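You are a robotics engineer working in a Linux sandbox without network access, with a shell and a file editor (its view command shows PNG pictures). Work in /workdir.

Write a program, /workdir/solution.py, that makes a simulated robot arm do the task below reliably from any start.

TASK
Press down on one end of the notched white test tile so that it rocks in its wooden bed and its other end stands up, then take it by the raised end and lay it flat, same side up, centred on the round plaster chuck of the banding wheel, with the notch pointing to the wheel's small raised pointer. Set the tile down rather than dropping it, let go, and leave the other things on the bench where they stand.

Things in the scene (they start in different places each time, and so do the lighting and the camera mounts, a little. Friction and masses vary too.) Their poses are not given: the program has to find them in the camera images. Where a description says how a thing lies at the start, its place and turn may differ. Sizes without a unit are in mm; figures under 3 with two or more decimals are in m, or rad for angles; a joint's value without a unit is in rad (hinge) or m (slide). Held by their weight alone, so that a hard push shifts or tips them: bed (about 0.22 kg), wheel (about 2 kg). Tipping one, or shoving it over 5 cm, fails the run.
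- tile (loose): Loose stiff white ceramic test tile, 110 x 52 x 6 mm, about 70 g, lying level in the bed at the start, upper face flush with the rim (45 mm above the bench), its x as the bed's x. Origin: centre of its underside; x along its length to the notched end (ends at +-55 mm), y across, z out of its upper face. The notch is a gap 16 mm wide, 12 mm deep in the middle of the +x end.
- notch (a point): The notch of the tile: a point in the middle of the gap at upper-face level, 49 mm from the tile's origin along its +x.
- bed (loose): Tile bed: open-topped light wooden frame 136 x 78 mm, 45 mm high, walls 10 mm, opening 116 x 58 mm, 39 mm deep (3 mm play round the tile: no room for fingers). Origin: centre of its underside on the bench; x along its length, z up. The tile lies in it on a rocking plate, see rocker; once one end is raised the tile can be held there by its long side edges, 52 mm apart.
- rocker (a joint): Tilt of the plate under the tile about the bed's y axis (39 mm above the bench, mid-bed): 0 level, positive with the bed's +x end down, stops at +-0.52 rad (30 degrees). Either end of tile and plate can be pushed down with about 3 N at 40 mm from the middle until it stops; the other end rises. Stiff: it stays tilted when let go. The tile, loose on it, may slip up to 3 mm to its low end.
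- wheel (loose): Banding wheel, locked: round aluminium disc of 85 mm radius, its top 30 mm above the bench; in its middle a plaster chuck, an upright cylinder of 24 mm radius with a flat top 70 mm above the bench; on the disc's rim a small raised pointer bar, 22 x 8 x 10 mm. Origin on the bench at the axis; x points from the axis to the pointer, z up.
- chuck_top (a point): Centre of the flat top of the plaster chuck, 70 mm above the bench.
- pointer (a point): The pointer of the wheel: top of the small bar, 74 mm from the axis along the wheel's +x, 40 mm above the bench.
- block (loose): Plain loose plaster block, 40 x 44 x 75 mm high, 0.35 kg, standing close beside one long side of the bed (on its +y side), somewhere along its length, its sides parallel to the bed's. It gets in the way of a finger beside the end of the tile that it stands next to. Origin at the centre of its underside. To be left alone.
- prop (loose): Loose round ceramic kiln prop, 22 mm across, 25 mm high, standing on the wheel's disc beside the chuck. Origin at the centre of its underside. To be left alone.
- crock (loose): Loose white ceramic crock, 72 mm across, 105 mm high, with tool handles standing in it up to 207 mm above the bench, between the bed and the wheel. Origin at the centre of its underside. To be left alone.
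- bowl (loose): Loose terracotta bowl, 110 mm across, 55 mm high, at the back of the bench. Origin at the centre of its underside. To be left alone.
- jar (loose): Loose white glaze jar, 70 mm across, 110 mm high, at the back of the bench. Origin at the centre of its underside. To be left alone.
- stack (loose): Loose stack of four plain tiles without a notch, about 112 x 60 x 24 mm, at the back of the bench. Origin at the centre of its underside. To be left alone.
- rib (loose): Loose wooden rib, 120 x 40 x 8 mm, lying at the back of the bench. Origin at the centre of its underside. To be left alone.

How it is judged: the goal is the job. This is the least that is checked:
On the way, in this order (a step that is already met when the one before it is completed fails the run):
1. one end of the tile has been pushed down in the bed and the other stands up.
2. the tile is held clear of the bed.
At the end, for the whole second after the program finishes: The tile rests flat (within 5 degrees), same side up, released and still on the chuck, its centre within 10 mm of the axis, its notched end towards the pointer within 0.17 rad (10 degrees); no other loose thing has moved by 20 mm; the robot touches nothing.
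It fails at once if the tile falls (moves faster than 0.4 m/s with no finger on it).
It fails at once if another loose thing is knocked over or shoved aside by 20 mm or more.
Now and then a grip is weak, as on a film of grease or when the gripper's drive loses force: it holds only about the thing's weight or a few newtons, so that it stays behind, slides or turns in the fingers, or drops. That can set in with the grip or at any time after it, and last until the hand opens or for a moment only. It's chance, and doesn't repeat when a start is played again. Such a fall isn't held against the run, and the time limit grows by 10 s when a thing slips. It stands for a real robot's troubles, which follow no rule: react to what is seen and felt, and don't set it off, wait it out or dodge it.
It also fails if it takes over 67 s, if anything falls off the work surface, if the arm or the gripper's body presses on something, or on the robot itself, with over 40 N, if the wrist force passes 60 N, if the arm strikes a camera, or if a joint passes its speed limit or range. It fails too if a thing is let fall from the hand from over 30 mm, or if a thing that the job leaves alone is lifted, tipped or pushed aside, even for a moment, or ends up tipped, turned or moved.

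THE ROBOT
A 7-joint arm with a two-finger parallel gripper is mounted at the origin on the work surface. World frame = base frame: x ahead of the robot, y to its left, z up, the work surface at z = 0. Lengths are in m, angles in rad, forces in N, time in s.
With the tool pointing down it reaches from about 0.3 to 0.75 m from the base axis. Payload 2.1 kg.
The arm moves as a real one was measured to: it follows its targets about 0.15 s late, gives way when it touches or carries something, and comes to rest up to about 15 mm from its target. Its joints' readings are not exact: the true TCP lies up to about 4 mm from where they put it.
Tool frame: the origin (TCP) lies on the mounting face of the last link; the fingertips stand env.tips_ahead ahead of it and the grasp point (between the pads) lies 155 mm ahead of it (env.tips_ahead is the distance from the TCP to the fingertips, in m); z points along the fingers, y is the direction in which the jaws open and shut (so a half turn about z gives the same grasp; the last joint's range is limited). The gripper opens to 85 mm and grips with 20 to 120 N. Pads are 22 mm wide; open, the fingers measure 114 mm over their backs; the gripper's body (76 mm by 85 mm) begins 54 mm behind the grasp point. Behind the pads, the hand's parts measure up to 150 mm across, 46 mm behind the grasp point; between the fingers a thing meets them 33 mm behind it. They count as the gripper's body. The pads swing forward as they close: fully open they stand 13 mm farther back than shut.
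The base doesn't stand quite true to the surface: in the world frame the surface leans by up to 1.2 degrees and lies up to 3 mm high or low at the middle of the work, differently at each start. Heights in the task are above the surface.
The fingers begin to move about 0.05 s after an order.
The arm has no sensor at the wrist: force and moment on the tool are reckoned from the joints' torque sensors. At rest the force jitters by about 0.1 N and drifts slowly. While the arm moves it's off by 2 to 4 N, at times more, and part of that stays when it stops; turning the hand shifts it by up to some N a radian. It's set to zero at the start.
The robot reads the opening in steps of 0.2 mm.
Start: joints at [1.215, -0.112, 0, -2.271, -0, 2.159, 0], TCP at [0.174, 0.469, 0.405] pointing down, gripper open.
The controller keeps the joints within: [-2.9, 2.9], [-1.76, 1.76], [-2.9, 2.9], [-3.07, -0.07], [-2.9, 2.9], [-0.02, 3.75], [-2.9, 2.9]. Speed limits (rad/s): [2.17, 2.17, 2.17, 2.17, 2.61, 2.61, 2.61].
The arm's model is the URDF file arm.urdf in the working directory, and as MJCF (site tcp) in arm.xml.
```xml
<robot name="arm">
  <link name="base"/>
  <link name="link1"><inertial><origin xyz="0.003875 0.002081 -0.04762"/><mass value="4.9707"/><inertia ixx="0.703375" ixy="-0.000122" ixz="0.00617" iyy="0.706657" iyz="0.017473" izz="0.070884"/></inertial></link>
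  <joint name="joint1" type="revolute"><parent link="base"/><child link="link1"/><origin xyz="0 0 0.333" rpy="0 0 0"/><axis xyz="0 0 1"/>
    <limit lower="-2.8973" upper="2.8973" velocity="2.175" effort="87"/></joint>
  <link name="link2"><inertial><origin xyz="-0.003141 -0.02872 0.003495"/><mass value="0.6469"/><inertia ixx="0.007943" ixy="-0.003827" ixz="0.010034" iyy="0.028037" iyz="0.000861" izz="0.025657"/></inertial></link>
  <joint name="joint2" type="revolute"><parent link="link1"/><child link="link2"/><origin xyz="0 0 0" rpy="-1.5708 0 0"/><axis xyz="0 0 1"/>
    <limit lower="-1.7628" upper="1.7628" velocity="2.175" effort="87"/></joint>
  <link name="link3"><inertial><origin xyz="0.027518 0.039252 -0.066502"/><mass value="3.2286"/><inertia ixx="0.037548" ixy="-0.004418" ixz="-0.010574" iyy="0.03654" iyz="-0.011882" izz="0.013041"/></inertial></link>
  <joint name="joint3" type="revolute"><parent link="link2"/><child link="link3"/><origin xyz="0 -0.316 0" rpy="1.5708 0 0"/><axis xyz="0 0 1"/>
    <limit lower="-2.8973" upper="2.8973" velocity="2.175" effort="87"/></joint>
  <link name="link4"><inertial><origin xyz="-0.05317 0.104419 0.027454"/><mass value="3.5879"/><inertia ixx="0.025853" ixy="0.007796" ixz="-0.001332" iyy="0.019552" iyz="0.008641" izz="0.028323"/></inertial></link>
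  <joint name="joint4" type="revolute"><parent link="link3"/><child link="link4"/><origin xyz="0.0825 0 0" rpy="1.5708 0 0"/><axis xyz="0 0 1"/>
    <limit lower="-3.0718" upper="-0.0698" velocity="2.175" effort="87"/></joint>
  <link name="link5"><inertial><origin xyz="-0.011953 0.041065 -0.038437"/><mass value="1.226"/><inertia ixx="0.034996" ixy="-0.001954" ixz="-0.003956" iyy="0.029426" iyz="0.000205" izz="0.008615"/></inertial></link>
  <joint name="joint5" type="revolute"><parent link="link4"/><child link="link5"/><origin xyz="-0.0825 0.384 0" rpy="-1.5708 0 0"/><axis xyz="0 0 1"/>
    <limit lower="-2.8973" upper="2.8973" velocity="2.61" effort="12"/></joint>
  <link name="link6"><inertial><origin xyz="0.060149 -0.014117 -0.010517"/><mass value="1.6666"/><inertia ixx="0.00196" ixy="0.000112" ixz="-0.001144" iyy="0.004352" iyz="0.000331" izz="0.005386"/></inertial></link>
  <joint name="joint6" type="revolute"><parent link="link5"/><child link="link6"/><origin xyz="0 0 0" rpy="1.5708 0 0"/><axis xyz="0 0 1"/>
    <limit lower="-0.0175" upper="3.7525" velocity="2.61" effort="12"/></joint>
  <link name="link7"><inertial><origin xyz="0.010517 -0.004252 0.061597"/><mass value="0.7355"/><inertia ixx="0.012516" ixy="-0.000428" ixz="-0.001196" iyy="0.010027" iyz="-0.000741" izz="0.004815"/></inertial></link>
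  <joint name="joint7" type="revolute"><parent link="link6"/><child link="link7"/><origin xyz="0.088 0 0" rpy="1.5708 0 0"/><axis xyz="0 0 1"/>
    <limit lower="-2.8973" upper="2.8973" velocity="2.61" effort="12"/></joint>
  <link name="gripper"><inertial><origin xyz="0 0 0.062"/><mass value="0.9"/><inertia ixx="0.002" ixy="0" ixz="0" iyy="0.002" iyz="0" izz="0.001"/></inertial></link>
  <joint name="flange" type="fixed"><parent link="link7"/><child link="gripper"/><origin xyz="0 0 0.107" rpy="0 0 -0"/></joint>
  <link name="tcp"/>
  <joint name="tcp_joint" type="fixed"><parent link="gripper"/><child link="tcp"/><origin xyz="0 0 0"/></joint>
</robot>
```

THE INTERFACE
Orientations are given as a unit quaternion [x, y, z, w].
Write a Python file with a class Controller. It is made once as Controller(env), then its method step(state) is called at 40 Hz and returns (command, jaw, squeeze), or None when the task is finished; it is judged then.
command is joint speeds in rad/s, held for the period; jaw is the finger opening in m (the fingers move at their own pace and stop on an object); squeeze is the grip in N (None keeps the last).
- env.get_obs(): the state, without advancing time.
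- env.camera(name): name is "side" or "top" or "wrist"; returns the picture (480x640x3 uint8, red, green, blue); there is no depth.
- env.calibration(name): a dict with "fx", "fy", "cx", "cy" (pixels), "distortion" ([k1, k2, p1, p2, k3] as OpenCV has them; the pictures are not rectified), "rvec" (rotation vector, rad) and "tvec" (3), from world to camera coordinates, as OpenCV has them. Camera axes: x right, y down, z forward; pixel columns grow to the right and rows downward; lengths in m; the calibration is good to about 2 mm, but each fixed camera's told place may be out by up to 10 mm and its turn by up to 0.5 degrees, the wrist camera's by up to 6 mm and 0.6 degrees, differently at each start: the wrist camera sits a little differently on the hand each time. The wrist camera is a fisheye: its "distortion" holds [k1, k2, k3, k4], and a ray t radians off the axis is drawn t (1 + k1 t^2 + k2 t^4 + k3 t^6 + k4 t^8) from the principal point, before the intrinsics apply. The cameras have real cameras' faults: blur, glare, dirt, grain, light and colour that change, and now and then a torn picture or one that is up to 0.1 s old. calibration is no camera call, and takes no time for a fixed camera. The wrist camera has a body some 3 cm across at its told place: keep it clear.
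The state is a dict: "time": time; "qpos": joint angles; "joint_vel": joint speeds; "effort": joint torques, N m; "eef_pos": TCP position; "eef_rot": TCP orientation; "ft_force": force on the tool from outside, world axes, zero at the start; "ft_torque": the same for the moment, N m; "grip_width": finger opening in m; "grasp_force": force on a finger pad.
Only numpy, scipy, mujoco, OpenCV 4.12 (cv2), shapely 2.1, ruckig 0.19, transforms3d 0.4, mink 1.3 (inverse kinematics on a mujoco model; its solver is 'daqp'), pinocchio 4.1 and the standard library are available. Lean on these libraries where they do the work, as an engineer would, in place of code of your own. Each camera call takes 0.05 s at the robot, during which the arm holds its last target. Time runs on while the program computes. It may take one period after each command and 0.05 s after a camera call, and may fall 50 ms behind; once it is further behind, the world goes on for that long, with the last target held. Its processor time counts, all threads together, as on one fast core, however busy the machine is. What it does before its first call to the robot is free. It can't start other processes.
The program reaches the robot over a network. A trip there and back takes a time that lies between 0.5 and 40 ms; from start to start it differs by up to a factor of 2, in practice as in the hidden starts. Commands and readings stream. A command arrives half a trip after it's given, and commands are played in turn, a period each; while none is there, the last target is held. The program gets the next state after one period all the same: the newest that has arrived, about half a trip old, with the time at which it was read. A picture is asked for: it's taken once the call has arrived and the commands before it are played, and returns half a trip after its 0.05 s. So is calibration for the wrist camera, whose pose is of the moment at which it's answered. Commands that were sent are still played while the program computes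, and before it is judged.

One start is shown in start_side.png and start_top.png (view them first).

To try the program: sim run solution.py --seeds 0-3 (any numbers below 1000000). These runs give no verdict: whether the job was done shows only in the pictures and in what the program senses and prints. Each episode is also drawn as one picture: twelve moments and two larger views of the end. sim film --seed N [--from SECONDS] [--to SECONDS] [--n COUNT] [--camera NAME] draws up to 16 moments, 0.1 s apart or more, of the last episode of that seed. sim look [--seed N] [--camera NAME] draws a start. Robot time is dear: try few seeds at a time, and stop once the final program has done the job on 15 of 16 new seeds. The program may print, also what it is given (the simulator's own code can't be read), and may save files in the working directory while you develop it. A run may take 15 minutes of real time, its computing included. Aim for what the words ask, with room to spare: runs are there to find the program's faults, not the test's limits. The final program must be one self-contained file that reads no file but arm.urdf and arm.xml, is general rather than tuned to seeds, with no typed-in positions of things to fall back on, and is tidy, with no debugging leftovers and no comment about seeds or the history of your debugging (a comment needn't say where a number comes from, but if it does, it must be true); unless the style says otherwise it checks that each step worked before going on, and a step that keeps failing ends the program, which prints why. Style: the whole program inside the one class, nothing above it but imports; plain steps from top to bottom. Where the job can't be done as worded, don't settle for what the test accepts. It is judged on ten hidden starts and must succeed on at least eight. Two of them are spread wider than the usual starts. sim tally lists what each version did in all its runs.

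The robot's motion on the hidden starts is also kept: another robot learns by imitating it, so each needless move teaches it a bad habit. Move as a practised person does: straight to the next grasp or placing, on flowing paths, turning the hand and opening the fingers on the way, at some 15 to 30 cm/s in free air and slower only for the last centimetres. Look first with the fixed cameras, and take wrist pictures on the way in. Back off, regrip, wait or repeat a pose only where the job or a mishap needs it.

View /workdir/start_side.png

View /workdir/start_top.png

```bash
cd /workdir; ls -la; cat arm.xml; sim --help; sim run --help; sim look --help; sim film --help; nproc; python -V
```

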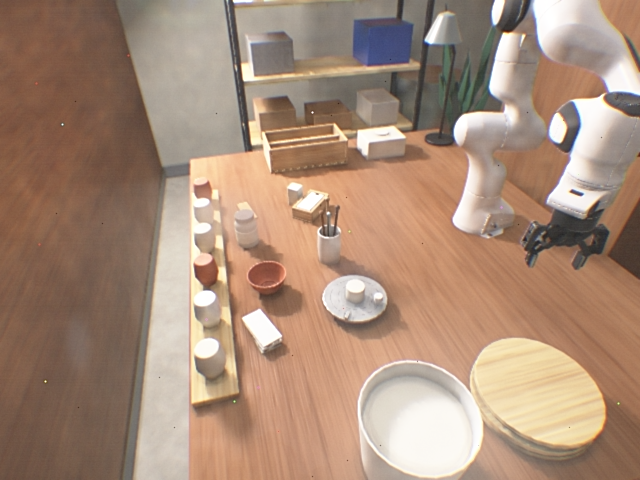

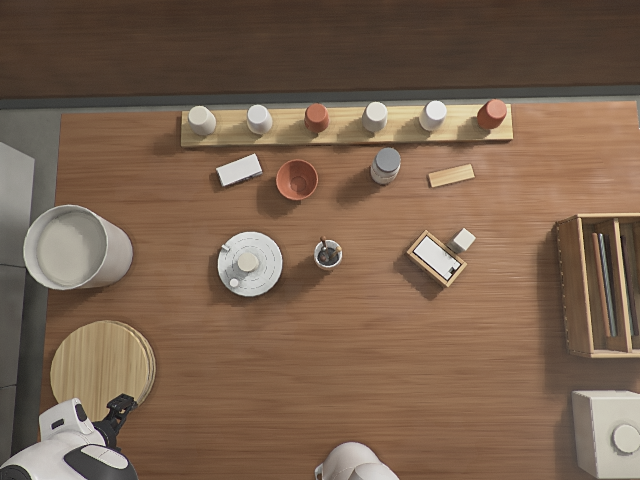

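```text
total 780
drwxr-xr-x  3 agent agent   4096 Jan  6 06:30 .
drwxr-xr-x 23 root  root    4096 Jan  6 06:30 ..
-rw-r--r--  1 agent agent   3558 Jan  1  1970 arm.urdf
-rw-r--r--  1 agent agent   2530 Jan  1  1970 arm.xml
drwxr-xr-x  2 agent agent   4096 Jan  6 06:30 pics
-rw-r--r--  1 agent agent 385767 Jan  1  1970 start_side.png
-rw-r--r--  1 agent agent 386487 Jan  1  1970 start_top.png
<mujoco model="arm">
  <compiler angle="radian" eulerseq="XYZ"/>
  <worldbody>
    <body name="link1" pos="0 0 0.333" euler="0 0 0">
      <joint name="joint1" axis="0 0 1" range="-2.8973 2.8973" armature="0.135"/>
      <inertial pos="0.003875 0.002081 -0.04762" mass="4.9707" fullinertia="0.703375 0.706657 0.070884 -0.000122 0.00617 0.017473"/>
      <body name="link2" pos="0 0 0" euler="-1.5708 0 0">
        <joint name="joint2" axis="0 0 1" range="-1.7628 1.7628" armature="0.271"/>
        <inertial pos="-0.003141 -0.02872 0.003495" mass="0.6469" fullinertia="0.007943 0.028037 0.025657 -0.003827 0.010034 0.000861"/>
        <body name="link3" pos="0 -0.316 0" euler="1.5708 0 0">
          <joint name="joint3" axis="0 0 1" range="-2.8973 2.8973" armature="0.0984"/>
          <inertial pos="0.027518 0.039252 -0.066502" mass="3.2286" fullinertia="0.037548 0.03654 0.013041 -0.004418 -0.010574 -0.011882"/>
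          <body name="link4" pos="0.0825 0 0" euler="1.5708 0 0">
            <joint name="joint4" axis="0 0 1" range="-3.0718 -0.0698" armature="0.0771"/>
            <inertial pos="-0.05317 0.104419 0.027454" mass="3.5879" fullinertia="0.025853 0.019552 0.028323 0.007796 -0.001332 0.008641"/>
            <body name="link5" pos="-0.0825 0.384 0" euler="-1.5708 0 0">
              <joint name="joint5" axis="0 0 1" range="-2.8973 2.8973" armature="0.0378"/>
              <inertial pos="-0.011953 0.041065 -0.038437" mass="1.226" fullinertia="0.034996 0.029426 0.008615 -0.001954 -0.003956 0.000205"/>
              <body name="link6" pos="0 0 0" euler="1.5708 0 0">
                <joint name="joint6" axis="0 0 1" range="-0.0175 3.7525" armature="0.0402"/>
                <inertial pos="0.060149 -0.014117 -0.010517" mass="1.6666" fullinertia="0.00196 0.004352 0.005386 0.000112 -0.001144 0.000331"/>
                <body name="link7" pos="0.088 0 0" euler="1.5708 0 0">
                  <joint name="joint7" axis="0 0 1" range="-2.8973 2.8973" armature="0.0228"/>
                  <inertial pos="0.010517 -0.004252 0.061597" mass="0.7355" fullinertia="0.012516 0.010027 0.004815 -0.000428 -0.001196 -0.000741"/>
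                  <body name="gripper" pos="0 0 0.107" euler="0 0 -0">
                    <inertial pos="0 0 0.062" mass="0.9" diaginertia="0.002 0.002 0.001"/>
                    <site name="tcp" pos="0 0 0"/>
                  </body>
                </body>
              </body>
            </body>
          </body>
        </body>
      </body>
    </body>
  </worldbody>
</mujoco>usage: sim [-h] {run,look,film,tally} ...

positional arguments:
  {run,look,film,tally}

options:
  -h, --help            show this help message and exit
usage: sim run [-h] [--seeds SEEDS] [--film] program

positional arguments:
  program

options:
  -h, --help     show this help message and exit
  --seeds SEEDS
  --film
usage: sim look [-h] [--seed SEED] [--camera CAMERA]

options:
  -h, --help       show this help message and exit
  --seed SEED
  --camera CAMERA
usage: sim film [-h] [--seed SEED] [--from START] [--to STOP] [--n N]
                [--camera CAMERA]

options:
  -h, --help       show this help message and exit
  --seed SEED
  --from START
  --to STOP
  --n N
  --camera CAMERA
4
Python 3.13.15
```

```bash
cd /workdir; mkdir -p dev data; cat > dev/probe.py <<'E'
import numpy as np, cv2, pickle, time, os
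class Controller:
    def __init__(s, env):
        s.env=env
        d={}
        for n in ['top','side','wrist']:
            d[n]=env.camera(n); d[n+'_c']=env.calibration(n)
        d['obs']=env.get_obs(); d['tips']=env.tips_ahead
        k=len(os.listdir('/workdir/data'))
        pickle.dump(d,open(f'/workdir/data/p{k}.pkl','wb'))
        print(k,{k:v for k,v in d.items() if k not in ('top','side','wrist')}, [a for a in dir(env) if a[0]!='_'])
    def step(s,st): return None
E
time sim run dev/probe.py --seeds 0; ls data pics; sim look --seed 1 --camera top; sim look --seed 1 --camera wrist; sim tally
```

```text
seed 0: ran (1.53 s)
  peaks (forces smoothed over 0.04 s; joint_speed as a share of its limit): {'wrist_N': 0.03, 'joint_speed': 0.0}
  printed:
    0 {'top_c': {'fx': 461.82, 'fy': 461.82, 'cx': 319.5, 'cy': 239.5, 'distortion': array([-0.,  0.,  0.,  0.,  0.]), 'rvec': array([ 2.12923707, -2.15250656,  0.14847157]), 'tvec': array([0.04972341, 0.58705363, 1.12944942])}, 'side_c': {'fx': 392.58, 'fy': 392.03, 'cx': 317.79, 'cy': 239.69, 'distortion': array([-0.05533,  0.06123, -0.00026,  0.00124, -0.02078]), 'rvec': array([ 0.26991632,  2.70275402, -1.33687305]), 'tvec': array([ 0.5581828 , -0.03513211,  1.32361357])}, 'wrist_c': {'fx': 419.3, 'fy': 419.0, 'cx': 319.5, 'cy': 239.5, 'distortion': array([-0.012,  0.   ,  0.   ,  0.   ]), 'rvec': array([-0.53602035, -2.99423972, -0.50251057]), 'tvec': array([ 0.02429015, -0.51420819,  0.21723699])}, 'obs': {'time': 0.225, 'qpos': array([ 1.21499918e+00, -1.10308415e-01,  3.41271437e-06, -2.27048518e+00,
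           -2.25122344e-06,  2.15935019e+00, -4.49842604e-07]), 'joint_vel': array([-0.00224274,  0.00015726,  0.00041917,  0.00258782,  0.00209443,
            0.00122017, -0.00231368]), 'effort': array([-7.99431897e-02, -2.67303328e+01, -2.35024880e-01,  2.25461042e+01,
            6.38190305e-01,  2.50556644e+00, -9.88525383e-03]), 'eef_pos': array([0.17423494, 0.46886709, 0.40422484]), 'eef_rot': array([ 8.21076334e-01,  5.70818258e-01, -3.38699614e-04,  2.36834602e-04]), 'ft_force': array([ 0.16373749, -0.03343854, -0.11726484]), 'ft_torque': array([-0.01055616, -0.00196578, -0.00093328]), 'grasp_force': 0.0, 'grip_width': 0.085314}, 'tips': 0.1734} ['MotionError', 'calibration', 'camera', 'get_obs', 'tips_ahead']
1 run
data:
p0.pkl

pics:
picture: /workdir/pics/look_1.png
picture: /workdir/pics/look_2.png
version 1, dev/probe.py: 1 runs, on seeds 0; peak wrist force 0 N, highest fall 0 mm, largest shift of a thing to be left alone 0 mm
The program as it stands hasn't run.

real	0m3.597s
user	0m0.025s
sys	0m0.008s
```

View /workdir/pics/look_1.png

View /workdir/pics/look_2.png

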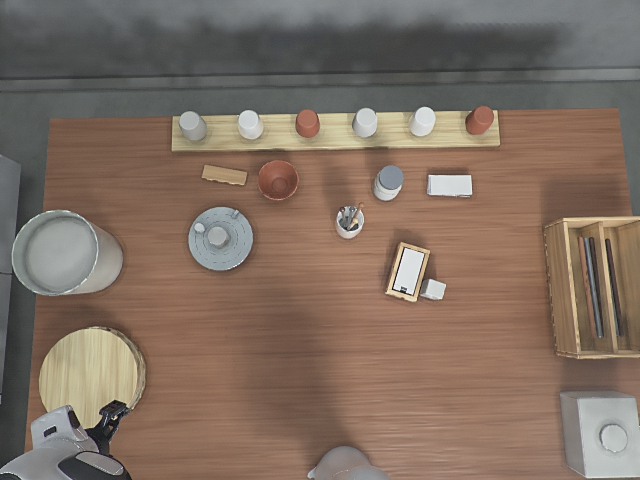

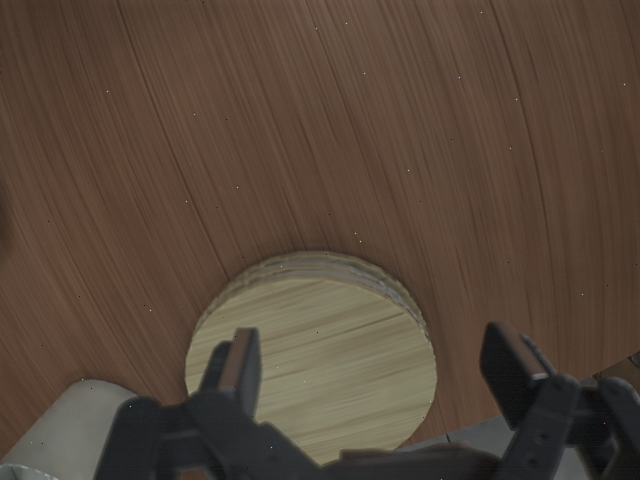

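```bash
cd /workdir; for s in $(seq 0 23); do f=$(sim look --seed $s --camera top | awk '{print $2}'); cp $f data/top_$s.png; done
python - <<'E'
import cv2,numpy as np
for k in range(2):
    ims=[cv2.resize(cv2.imread(f'data/top_{s}.png')[130:370,150:530],None,fx=1.3,fy=1.3,interpolation=cv2.INTER_CUBIC) for s in range(12*k,12*k+12)]
    cv2.imwrite(f'pics/m{k}.png',np.vstack([np.hstack(ims[i:i+3]) for i in range(0,12,3)]))
import pickle
from scipy.spatial.transform import Rotation as R
d=pickle.load(open('data/p0.pkl','rb'))
for n in ['top','side','wrist']:
    c=d[n+'_c'];Rc=R.from_rotvec(c['rvec']).as_matrix();p=-Rc.T@c['tvec'];print(n,p,Rc.T.round(3))
Re=R.from_quat(d['obs']['eef_rot']).as_matrix()
print(Re.T@(p-d['obs']['eef_pos']),(Re.T@Rc.T).round(3),Re)
E
```

View /workdir/pics/m0.png

View /workdir/pics/m1.png

```text
top [0.41544664 0.03402259 1.20374703] [[-0.01  -0.989  0.147]
 [-1.     0.011  0.008]
 [-0.01  -0.147 -0.989]]
side [0.78807698 0.9310572  0.75948822] [[-0.978  0.108 -0.18 ]
 [ 0.209  0.595 -0.776]
 [ 0.023 -0.796 -0.605]]
wrist [0.16673708 0.38091722 0.3732195 ] [[-0.938  0.328  0.113]
 [ 0.347  0.887  0.306]
 [-0.     0.326 -0.945]]
[-0.08502774  0.0236075   0.03107568] [[-0.001  0.945  0.327]
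 [-1.    -0.001 -0.   ]
 [ 0.    -0.327  0.945]] [[ 3.48332803e-01  9.37370885e-01 -2.85817445e-04]
 [ 9.37370564e-01 -3.48332920e-01 -7.75590420e-04]
 [-8.26575504e-04  2.24672508e-06 -9.99999658e-01]]
```

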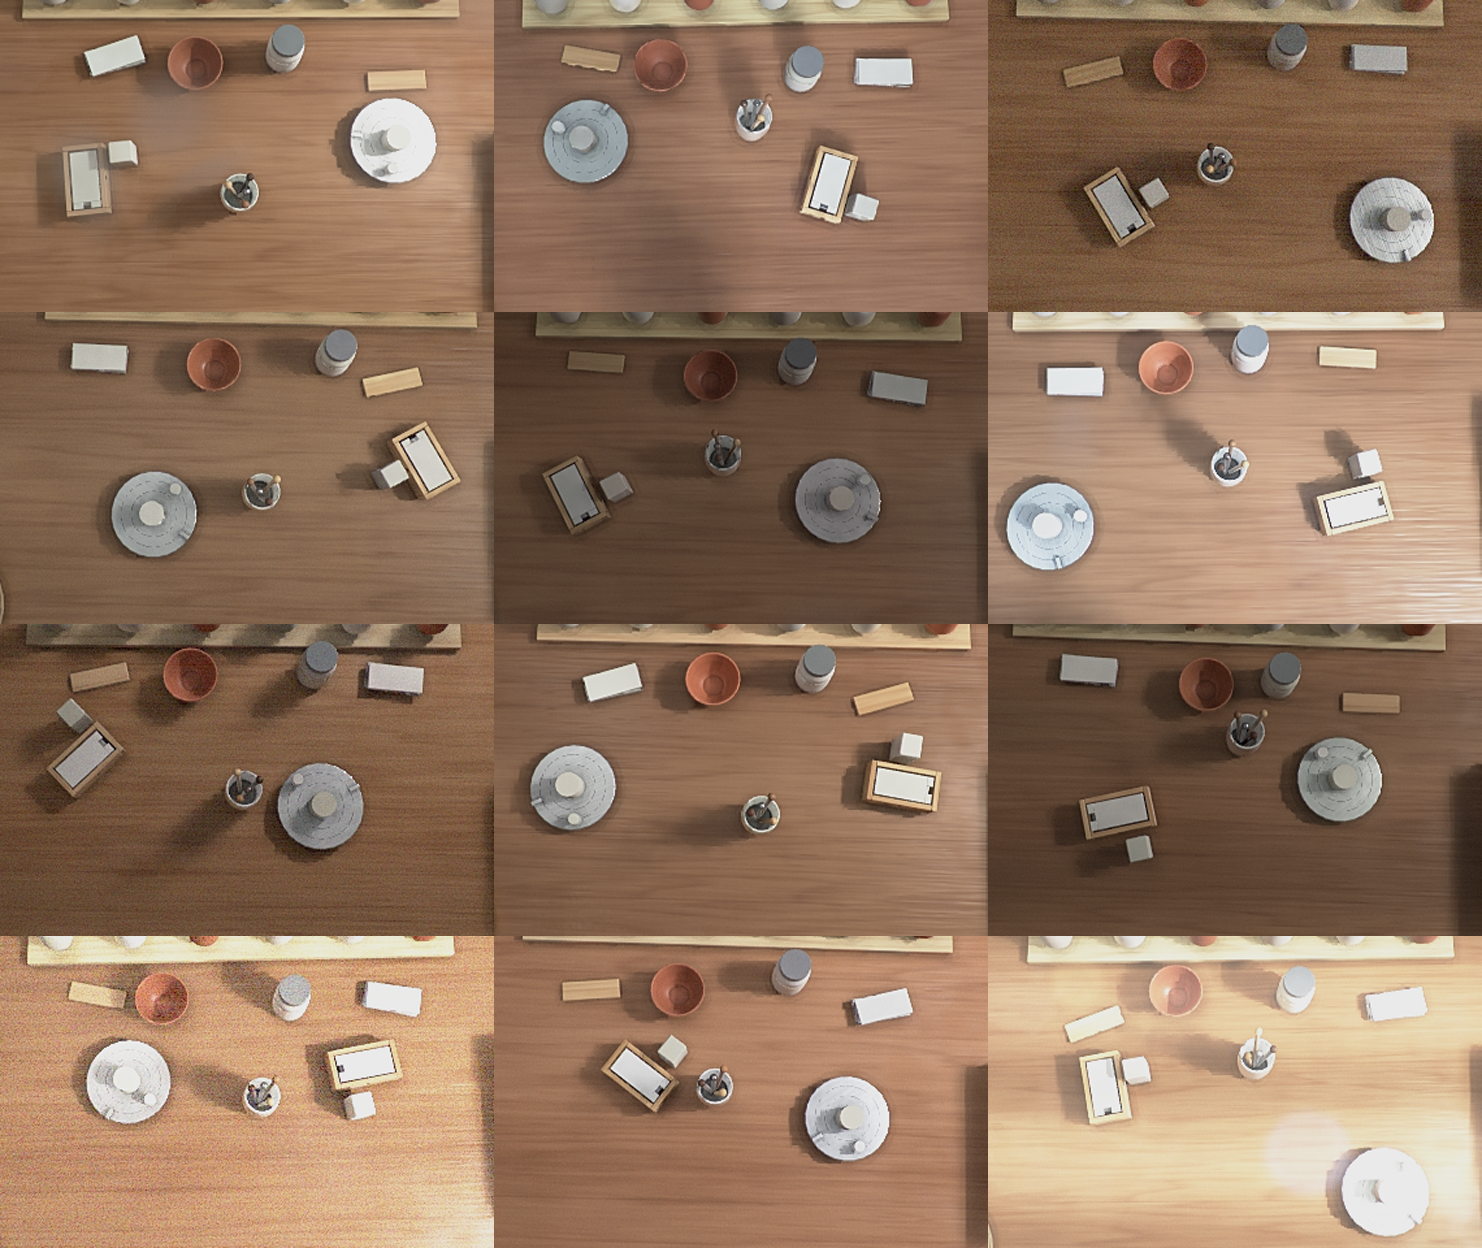

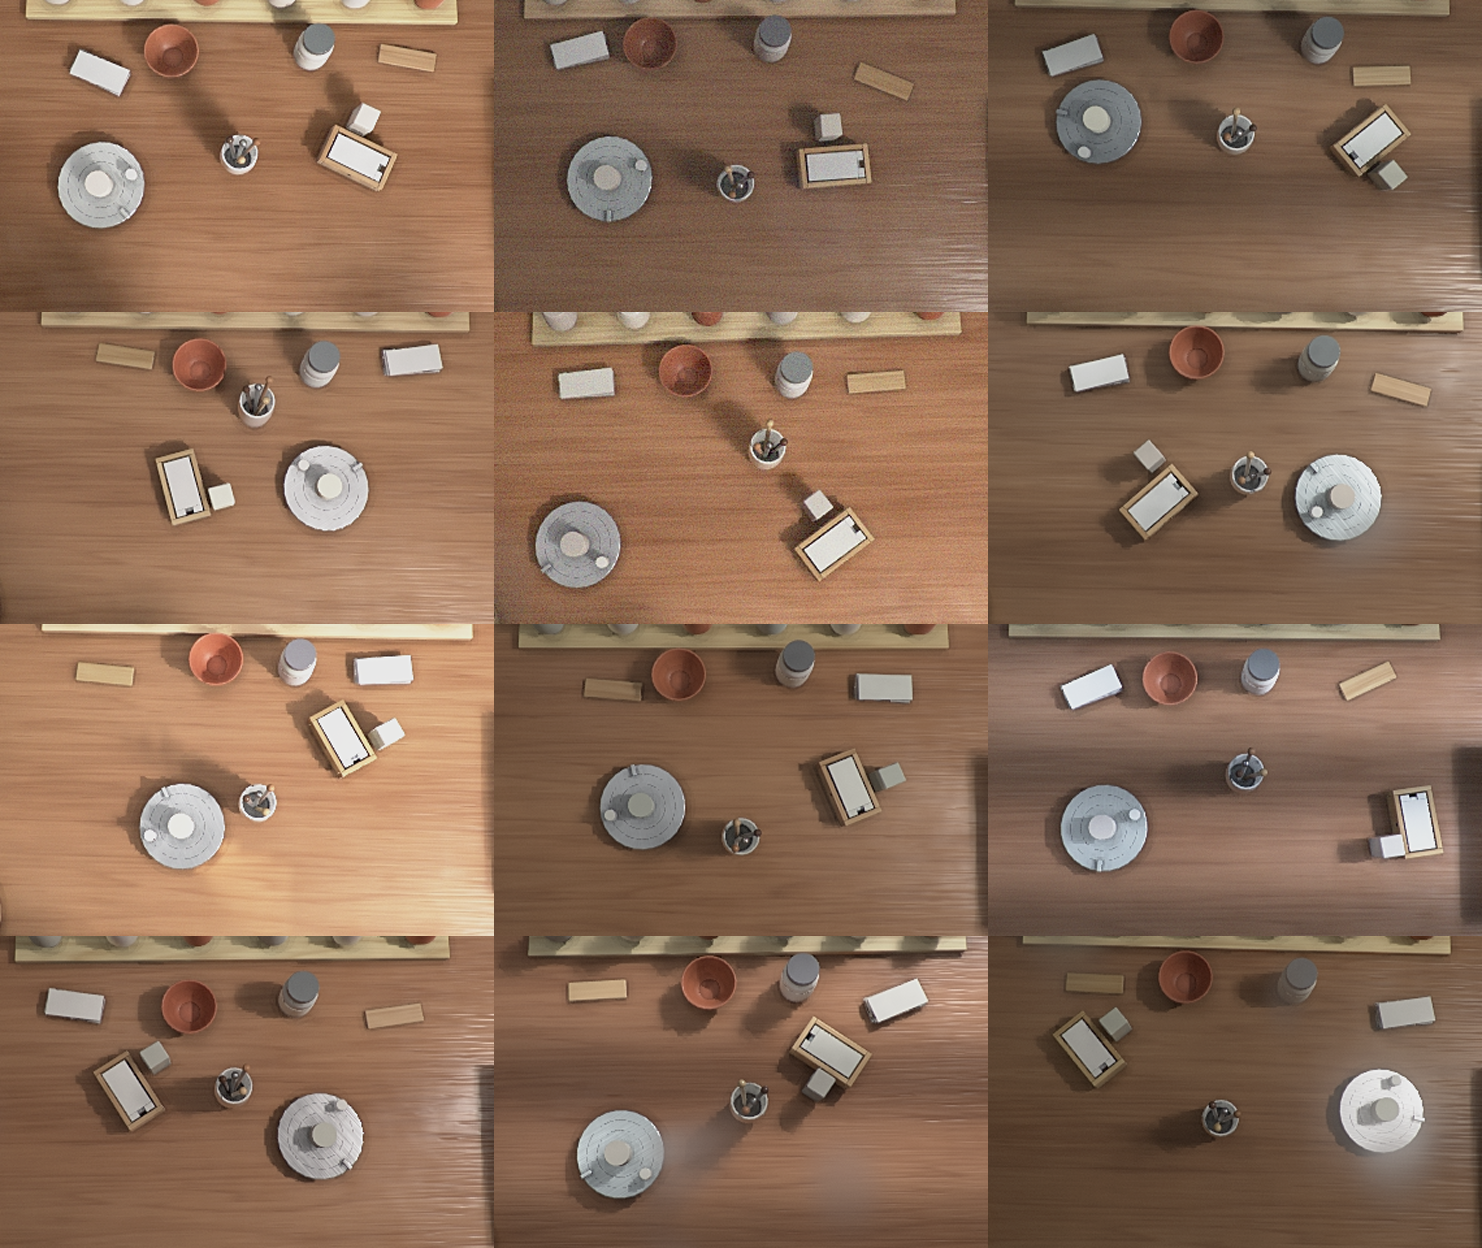

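```bash
cd /workdir; for s in $(seq 24 71); do f=$(sim look --seed $s --camera top | awk '{print $2}'); mv $f data/top_$s.png; done
cat > dev/top.py <<'E'
import cv2,numpy as np,pickle,time
from scipy.spatial.transform import Rotation as Rot
cv2.setNumThreads(1)
C=pickle.load(open('/workdir/data/p0.pkl','rb'))['top_c']
def project(c,P):
    Q=P@Rot.from_rotvec(c['rvec']).as_matrix().T+c['tvec']
    return Q[...,:2]/Q[...,2:]*[c['fx'],c['fy']]+[c['cx'],c['cy']]
def plan(img,cen,yaw,half,z,res):
    u,v=np.meshgrid(np.arange(-half[0],half[0]+1e-9,res),np.arange(-half[1],half[1]+1e-9,res))
    c,s=np.cos(yaw),np.sin(yaw)
    P=np.stack([cen[0]+c*u-s*v,cen[1]+s*u+c*v,np.full_like(u,z)],-1)
    m=project(C,P).astype(np.float32)
    return cv2.remap(img,m,None,cv2.INTER_CUBIC,borderMode=cv2.BORDER_REPLICATE),P
def box(u,v,a,b,soft): return np.clip(0.5-np.maximum(abs(u)-a,abs(v)-b)/soft,0,1)
def bed(img):
    g=np.log(img[...,1].astype(np.float32)+10)
    o,P=plan(g,(.55,0),0,(.28,.5),.045,.002)
    o=cv2.GaussianBlur(o,(0,0),.7)-cv2.GaussianBlur(o,(0,0),3)
    x,y=np.meshgrid(*[np.arange(-40,41)*.002]*2)
    best=[]
    for a in np.radians(np.arange(0,180,5)):
        u,v=np.cos(a)*x+np.sin(a)*y,-np.sin(a)*x+np.cos(a)*y
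        t=(.5*box(u,v,.068,.039,.002)-1.0*box(u,v,.058,.029,.002)+1.2*box(u,v,.055,.026,.002)).astype(np.float32)
        t=cv2.GaussianBlur(t,(0,0),1)-cv2.GaussianBlur(t,(0,0),3)
        r=cv2.matchTemplate(o,t,cv2.TM_CCORR_NORMED)
        _,m,_,l=cv2.minMaxLoc(r);best.append((m,a,*P[l[1]+40,l[0]+40,:2]))
    best=np.array(sorted(best,reverse=True)); b=best[0]
    far=[k[0] for k in best if np.hypot(*(k[2:]-b[2:]))>.05]
    return b,max(far,default=0)
def wheel(img):
    f=cv2.GaussianBlur(img.astype(np.float32),(0,0),1)+10
    g=np.log(f[...,0]/f[...,2])
    o,P=plan(g,(.55,0),0,(.32,.54),.03,.002)
    x,y=np.meshgrid(*[np.arange(-50,51)*.002]*2);r=np.hypot(x,y)
    t=np.where(r<.085,1,-1)*(abs(r-.085)<.012);t=np.where(t>0,1/(t>0).sum(),t/(t<0).sum()).astype(np.float32)
    R=cv2.matchTemplate(o,t,cv2.TM_CCORR)
    _,m,_,l=cv2.minMaxLoc(R);cv2.circle(R,l,25,0,-1)
    return (m,*P[l[1]+50,l[0]+50,:2]),R.max()
if __name__=='__main__':
    B=[];W=[]
    for s in range(72):
        img=cv2.imread(f'/workdir/data/top_{s}.png');t=time.time()
        b,f=bed(img);w,f2=wheel(img);print(s,b.round(3),round(f,2),np.round(w,3),round(f2,2),round(time.time()-t,2))
        B.append(plan(img,b[2:],b[1],(.1,.1),.075,.0012)[0]);W.append(plan(img,w[1:],0,(.1,.1),.03,.0012)[0])
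    for n,L in(('B',B),('W',W)):cv2.imwrite(f'/workdir/pics/{n}.png',np.vstack([np.hstack(L[i:i+9]) for i in range(0,72,9)]))
E
python dev/top.py
```

View /workdir/pics/B.png

View /workdir/pics/W.png

```text
0 [0.649 0.087 0.52  0.308] 0.35 [ 0.291  0.592 -0.296] 0.1 0.09
1 [ 0.653  2.793  0.506 -0.178] 0.33 [0.396 0.596 0.3  ] 0.09 0.08
2 [0.677 0.524 0.466 0.218] 0.25 [ 0.444  0.436 -0.308] 0.1 0.08
3 [ 0.674  0.436  0.572 -0.356] 0.31 [0.378 0.476 0.176] 0.07 0.08
4 [0.614 0.436 0.514 0.316] 0.47 [ 0.364  0.498 -0.194] 0.08 0.08
5 [ 0.596  1.833  0.482 -0.238] 0.4 [0.342 0.454 0.354] 0.08 0.08
6 [0.733 2.356 0.606 0.31 ] 0.26 [ 0.484  0.51  -0.15 ] 0.13 0.08
7 [ 0.744  1.396  0.546 -0.322] 0.37 [0.39  0.552 0.324] 0.08 0.08
8 [0.682 1.745 0.502 0.22 ] 0.29 [ 0.379  0.562 -0.212] 0.09 0.08
9 [ 0.593  1.745  0.614 -0.24 ] 0.22 [0.394 0.586 0.226] 0.09 0.08
10 [0.706 0.873 0.596 0.19 ] 0.34 [ 0.41   0.51  -0.214] 0.1 0.09
11 [0.612 0.175 0.574 0.248] 0.37 [ 0.185  0.368 -0.292] 0.08 0.08
12 [ 0.641  1.134  0.556 -0.224] 0.34 [0.464 0.51  0.28 ] 0.11 0.09
13 [ 0.724  1.658  0.54  -0.19 ] 0.28 [0.377 0.522 0.252] 0.08 0.08
14 [ 0.7    2.269  0.59  -0.276] 0.34 [0.403 0.636 0.262] 0.08 0.08
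15 [0.703 0.262 0.526 0.118] 0.35 [ 0.408  0.522 -0.162] 0.09 0.08
16 [ 0.728  2.182  0.414 -0.184] 0.29 [0.475 0.418 0.31 ] 0.1 0.08
17 [0.752 2.269 0.498 0.142] 0.37 [ 0.298  0.504 -0.208] 0.1 0.08
18 [ 0.677  0.524  0.644 -0.196] 0.29 [0.431 0.474 0.12 ] 0.1 0.08
19 [ 0.698  0.349  0.546 -0.218] 0.4 [0.433 0.512 0.186] 0.08 0.08
20 [ 0.545  0.087  0.476 -0.356] 0.34 [0.387 0.472 0.25 ] 0.08 0.08
21 [0.682 0.611 0.568 0.224] 0.34 [ 0.408  0.476 -0.148] 0.09 0.08
22 [ 0.715  0.96   0.64  -0.186] 0.35 [0.373 0.444 0.23 ] 0.07 0.08
23 [0.773 0.698 0.652 0.28 ] 0.43 [ 0.125  0.522 -0.292] 0.08 0.08
24 [ 0.621  0.     0.454 -0.148] 0.34 [0.497 0.55  0.136] 0.11 0.08
25 [0.607 2.356 0.588 0.132] 0.31 [ 0.376  0.506 -0.342] 0.08 0.08
26 [0.751 1.309 0.486 0.256] 0.37 [ 0.386  0.5   -0.174] 0.08 0.08
27 [ 0.756  2.007  0.672 -0.122] 0.37 [0.431 0.496 0.108] 0.08 0.08
28 [0.645 0.175 0.458 0.28 ] 0.4 [ 0.304  0.48  -0.25 ] 0.11 0.08
29 [0.726 1.658 0.48  0.236] 0.33 [ 0.416  0.408 -0.374] 0.1 0.08
30 [0.644 0.611 0.432 0.134] 0.35 [ 0.512  0.494 -0.1  ] 0.14 0.08
31 [ 0.611  2.967  0.432 -0.138] 0.29 [0.374 0.5   0.17 ] 0.08 0.08
32 [ 0.77   2.007  0.6   -0.254] 0.33 [0.326 0.608 0.194] 0.09 0.08
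33 [ 0.765  1.571  0.556 -0.23 ] 0.25 [0.464 0.592 0.116] 0.09 0.08
34 [0.653 0.96  0.484 0.17 ] 0.38 [ 0.49   0.586 -0.2  ] 0.09 0.08
35 [ 0.745  2.793  0.488 -0.378] 0.34 [0.455 0.508 0.296] 0.07 0.08
36 [0.688 2.531 0.506 0.156] 0.33 [ 0.463  0.598 -0.256] 0.11 0.08
37 [ 0.688  1.309  0.388 -0.298] 0.4 [0.447 0.65  0.228] 0.11 0.08
38 [0.665 0.785 0.6   0.076] 0.36 [ 0.483  0.484 -0.344] 0.09 0.08
39 [ 0.729  1.92   0.65  -0.148] 0.35 [0.281 0.578 0.166] 0.08 0.08
40 [ 0.649  0.349  0.5   -0.262] 0.28 [0.399 0.558 0.244] 0.09 0.08
41 [0.698 2.007 0.612 0.34 ] 0.34 [ 0.165  0.66  -0.194] 0.07 0.08
42 [0.693 1.222 0.532 0.278] 0.27 [ 0.361  0.408 -0.29 ] 0.1 0.08
43 [0.703 2.094 0.636 0.134] 0.35 [ 0.379  0.49  -0.276] 0.08 0.08
44 [0.688 2.967 0.402 0.308] 0.3 [ 0.334  0.5   -0.156] 0.09 0.08
45 [0.713 1.92  0.472 0.094] 0.37 [ 0.442  0.584 -0.18 ] 0.09 0.08
46 [0.784 0.785 0.586 0.292] 0.32 [ 0.359  0.59  -0.272] 0.1 0.09
47 [0.783 0.698 0.55  0.138] 0.34 [ 0.229  0.598 -0.206] 0.08 0.08
48 [0.652 1.222 0.416 0.192] 0.3 [ 0.373  0.47  -0.248] 0.09 0.08
49 [0.746 0.785 0.518 0.22 ] 0.37 [ 0.391  0.526 -0.37 ] 0.1 0.08
50 [0.701 2.967 0.53  0.25 ] 0.32 [ 0.393  0.57  -0.236] 0.1 0.08
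51 [ 0.646  1.396  0.446 -0.354] 0.36 [0.418 0.462 0.162] 0.08 0.08
52 [ 0.642  0.     0.494 -0.154] 0.31 [0.487 0.54  0.202] 0.1 0.08
53 [ 0.73   2.705  0.572 -0.138] 0.36 [0.42  0.508 0.306] 0.11 0.09
54 [ 0.536  0.436  0.548 -0.314] 0.35 [0.524 0.482 0.218] 0.11 0.1
55 [ 0.656  1.396  0.618 -0.138] 0.35 [0.389 0.504 0.286] 0.07 0.09
56 [0.642 1.396 0.55  0.224] 0.3 [ 0.343  0.576 -0.254] 0.11 0.1
57 [0.667 2.182 0.468 0.152] 0.35 [ 0.411  0.542 -0.218] 0.1 0.09
58 [ 0.726  1.309  0.62  -0.228] 0.38 [0.419 0.534 0.16 ] 0.09 0.09
59 [ 0.75   2.356  0.512 -0.194] 0.39 [0.326 0.526 0.168] 0.07 0.09
60 [ 0.797  3.054  0.698 -0.202] 0.33 [0.368 0.49  0.258] 0.08 0.1
61 [ 0.725  1.309  0.628 -0.132] 0.38 [0.442 0.576 0.25 ] 0.07 0.09
62 [ 0.635  1.833  0.454 -0.202] 0.36 [0.411 0.642 0.216] 0.07 0.1
63 [ 0.568  0.     0.48  -0.29 ] 0.38 [0.507 0.44  0.32 ] 0.1 0.09
64 [ 0.739  2.007  0.454 -0.176] 0.33 [0.444 0.516 0.166] 0.1 0.09
65 [ 0.666  1.396  0.488 -0.214] 0.37 [0.496 0.478 0.33 ] 0.09 0.09
66 [ 0.696  0.785  0.438 -0.19 ] 0.41 [0.477 0.514 0.11 ] 0.09 0.1
67 [ 0.704  1.833  0.476 -0.31 ] 0.3 [0.406 0.518 0.298] 0.09 0.11
68 [0.684 0.785 0.494 0.148] 0.37 [ 0.307  0.484 -0.27 ] 0.08 0.1
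69 [0.596 1.484 0.5   0.292] 0.23 [ 0.487  0.516 -0.136] 0.11 0.1
70 [0.678 2.88  0.58  0.228] 0.32 [ 0.351  0.636 -0.196] 0.11 0.1
71 [0.703 0.873 0.488 0.296] 0.29 [ 0.257  0.43  -0.394] 0.09 0.1
```

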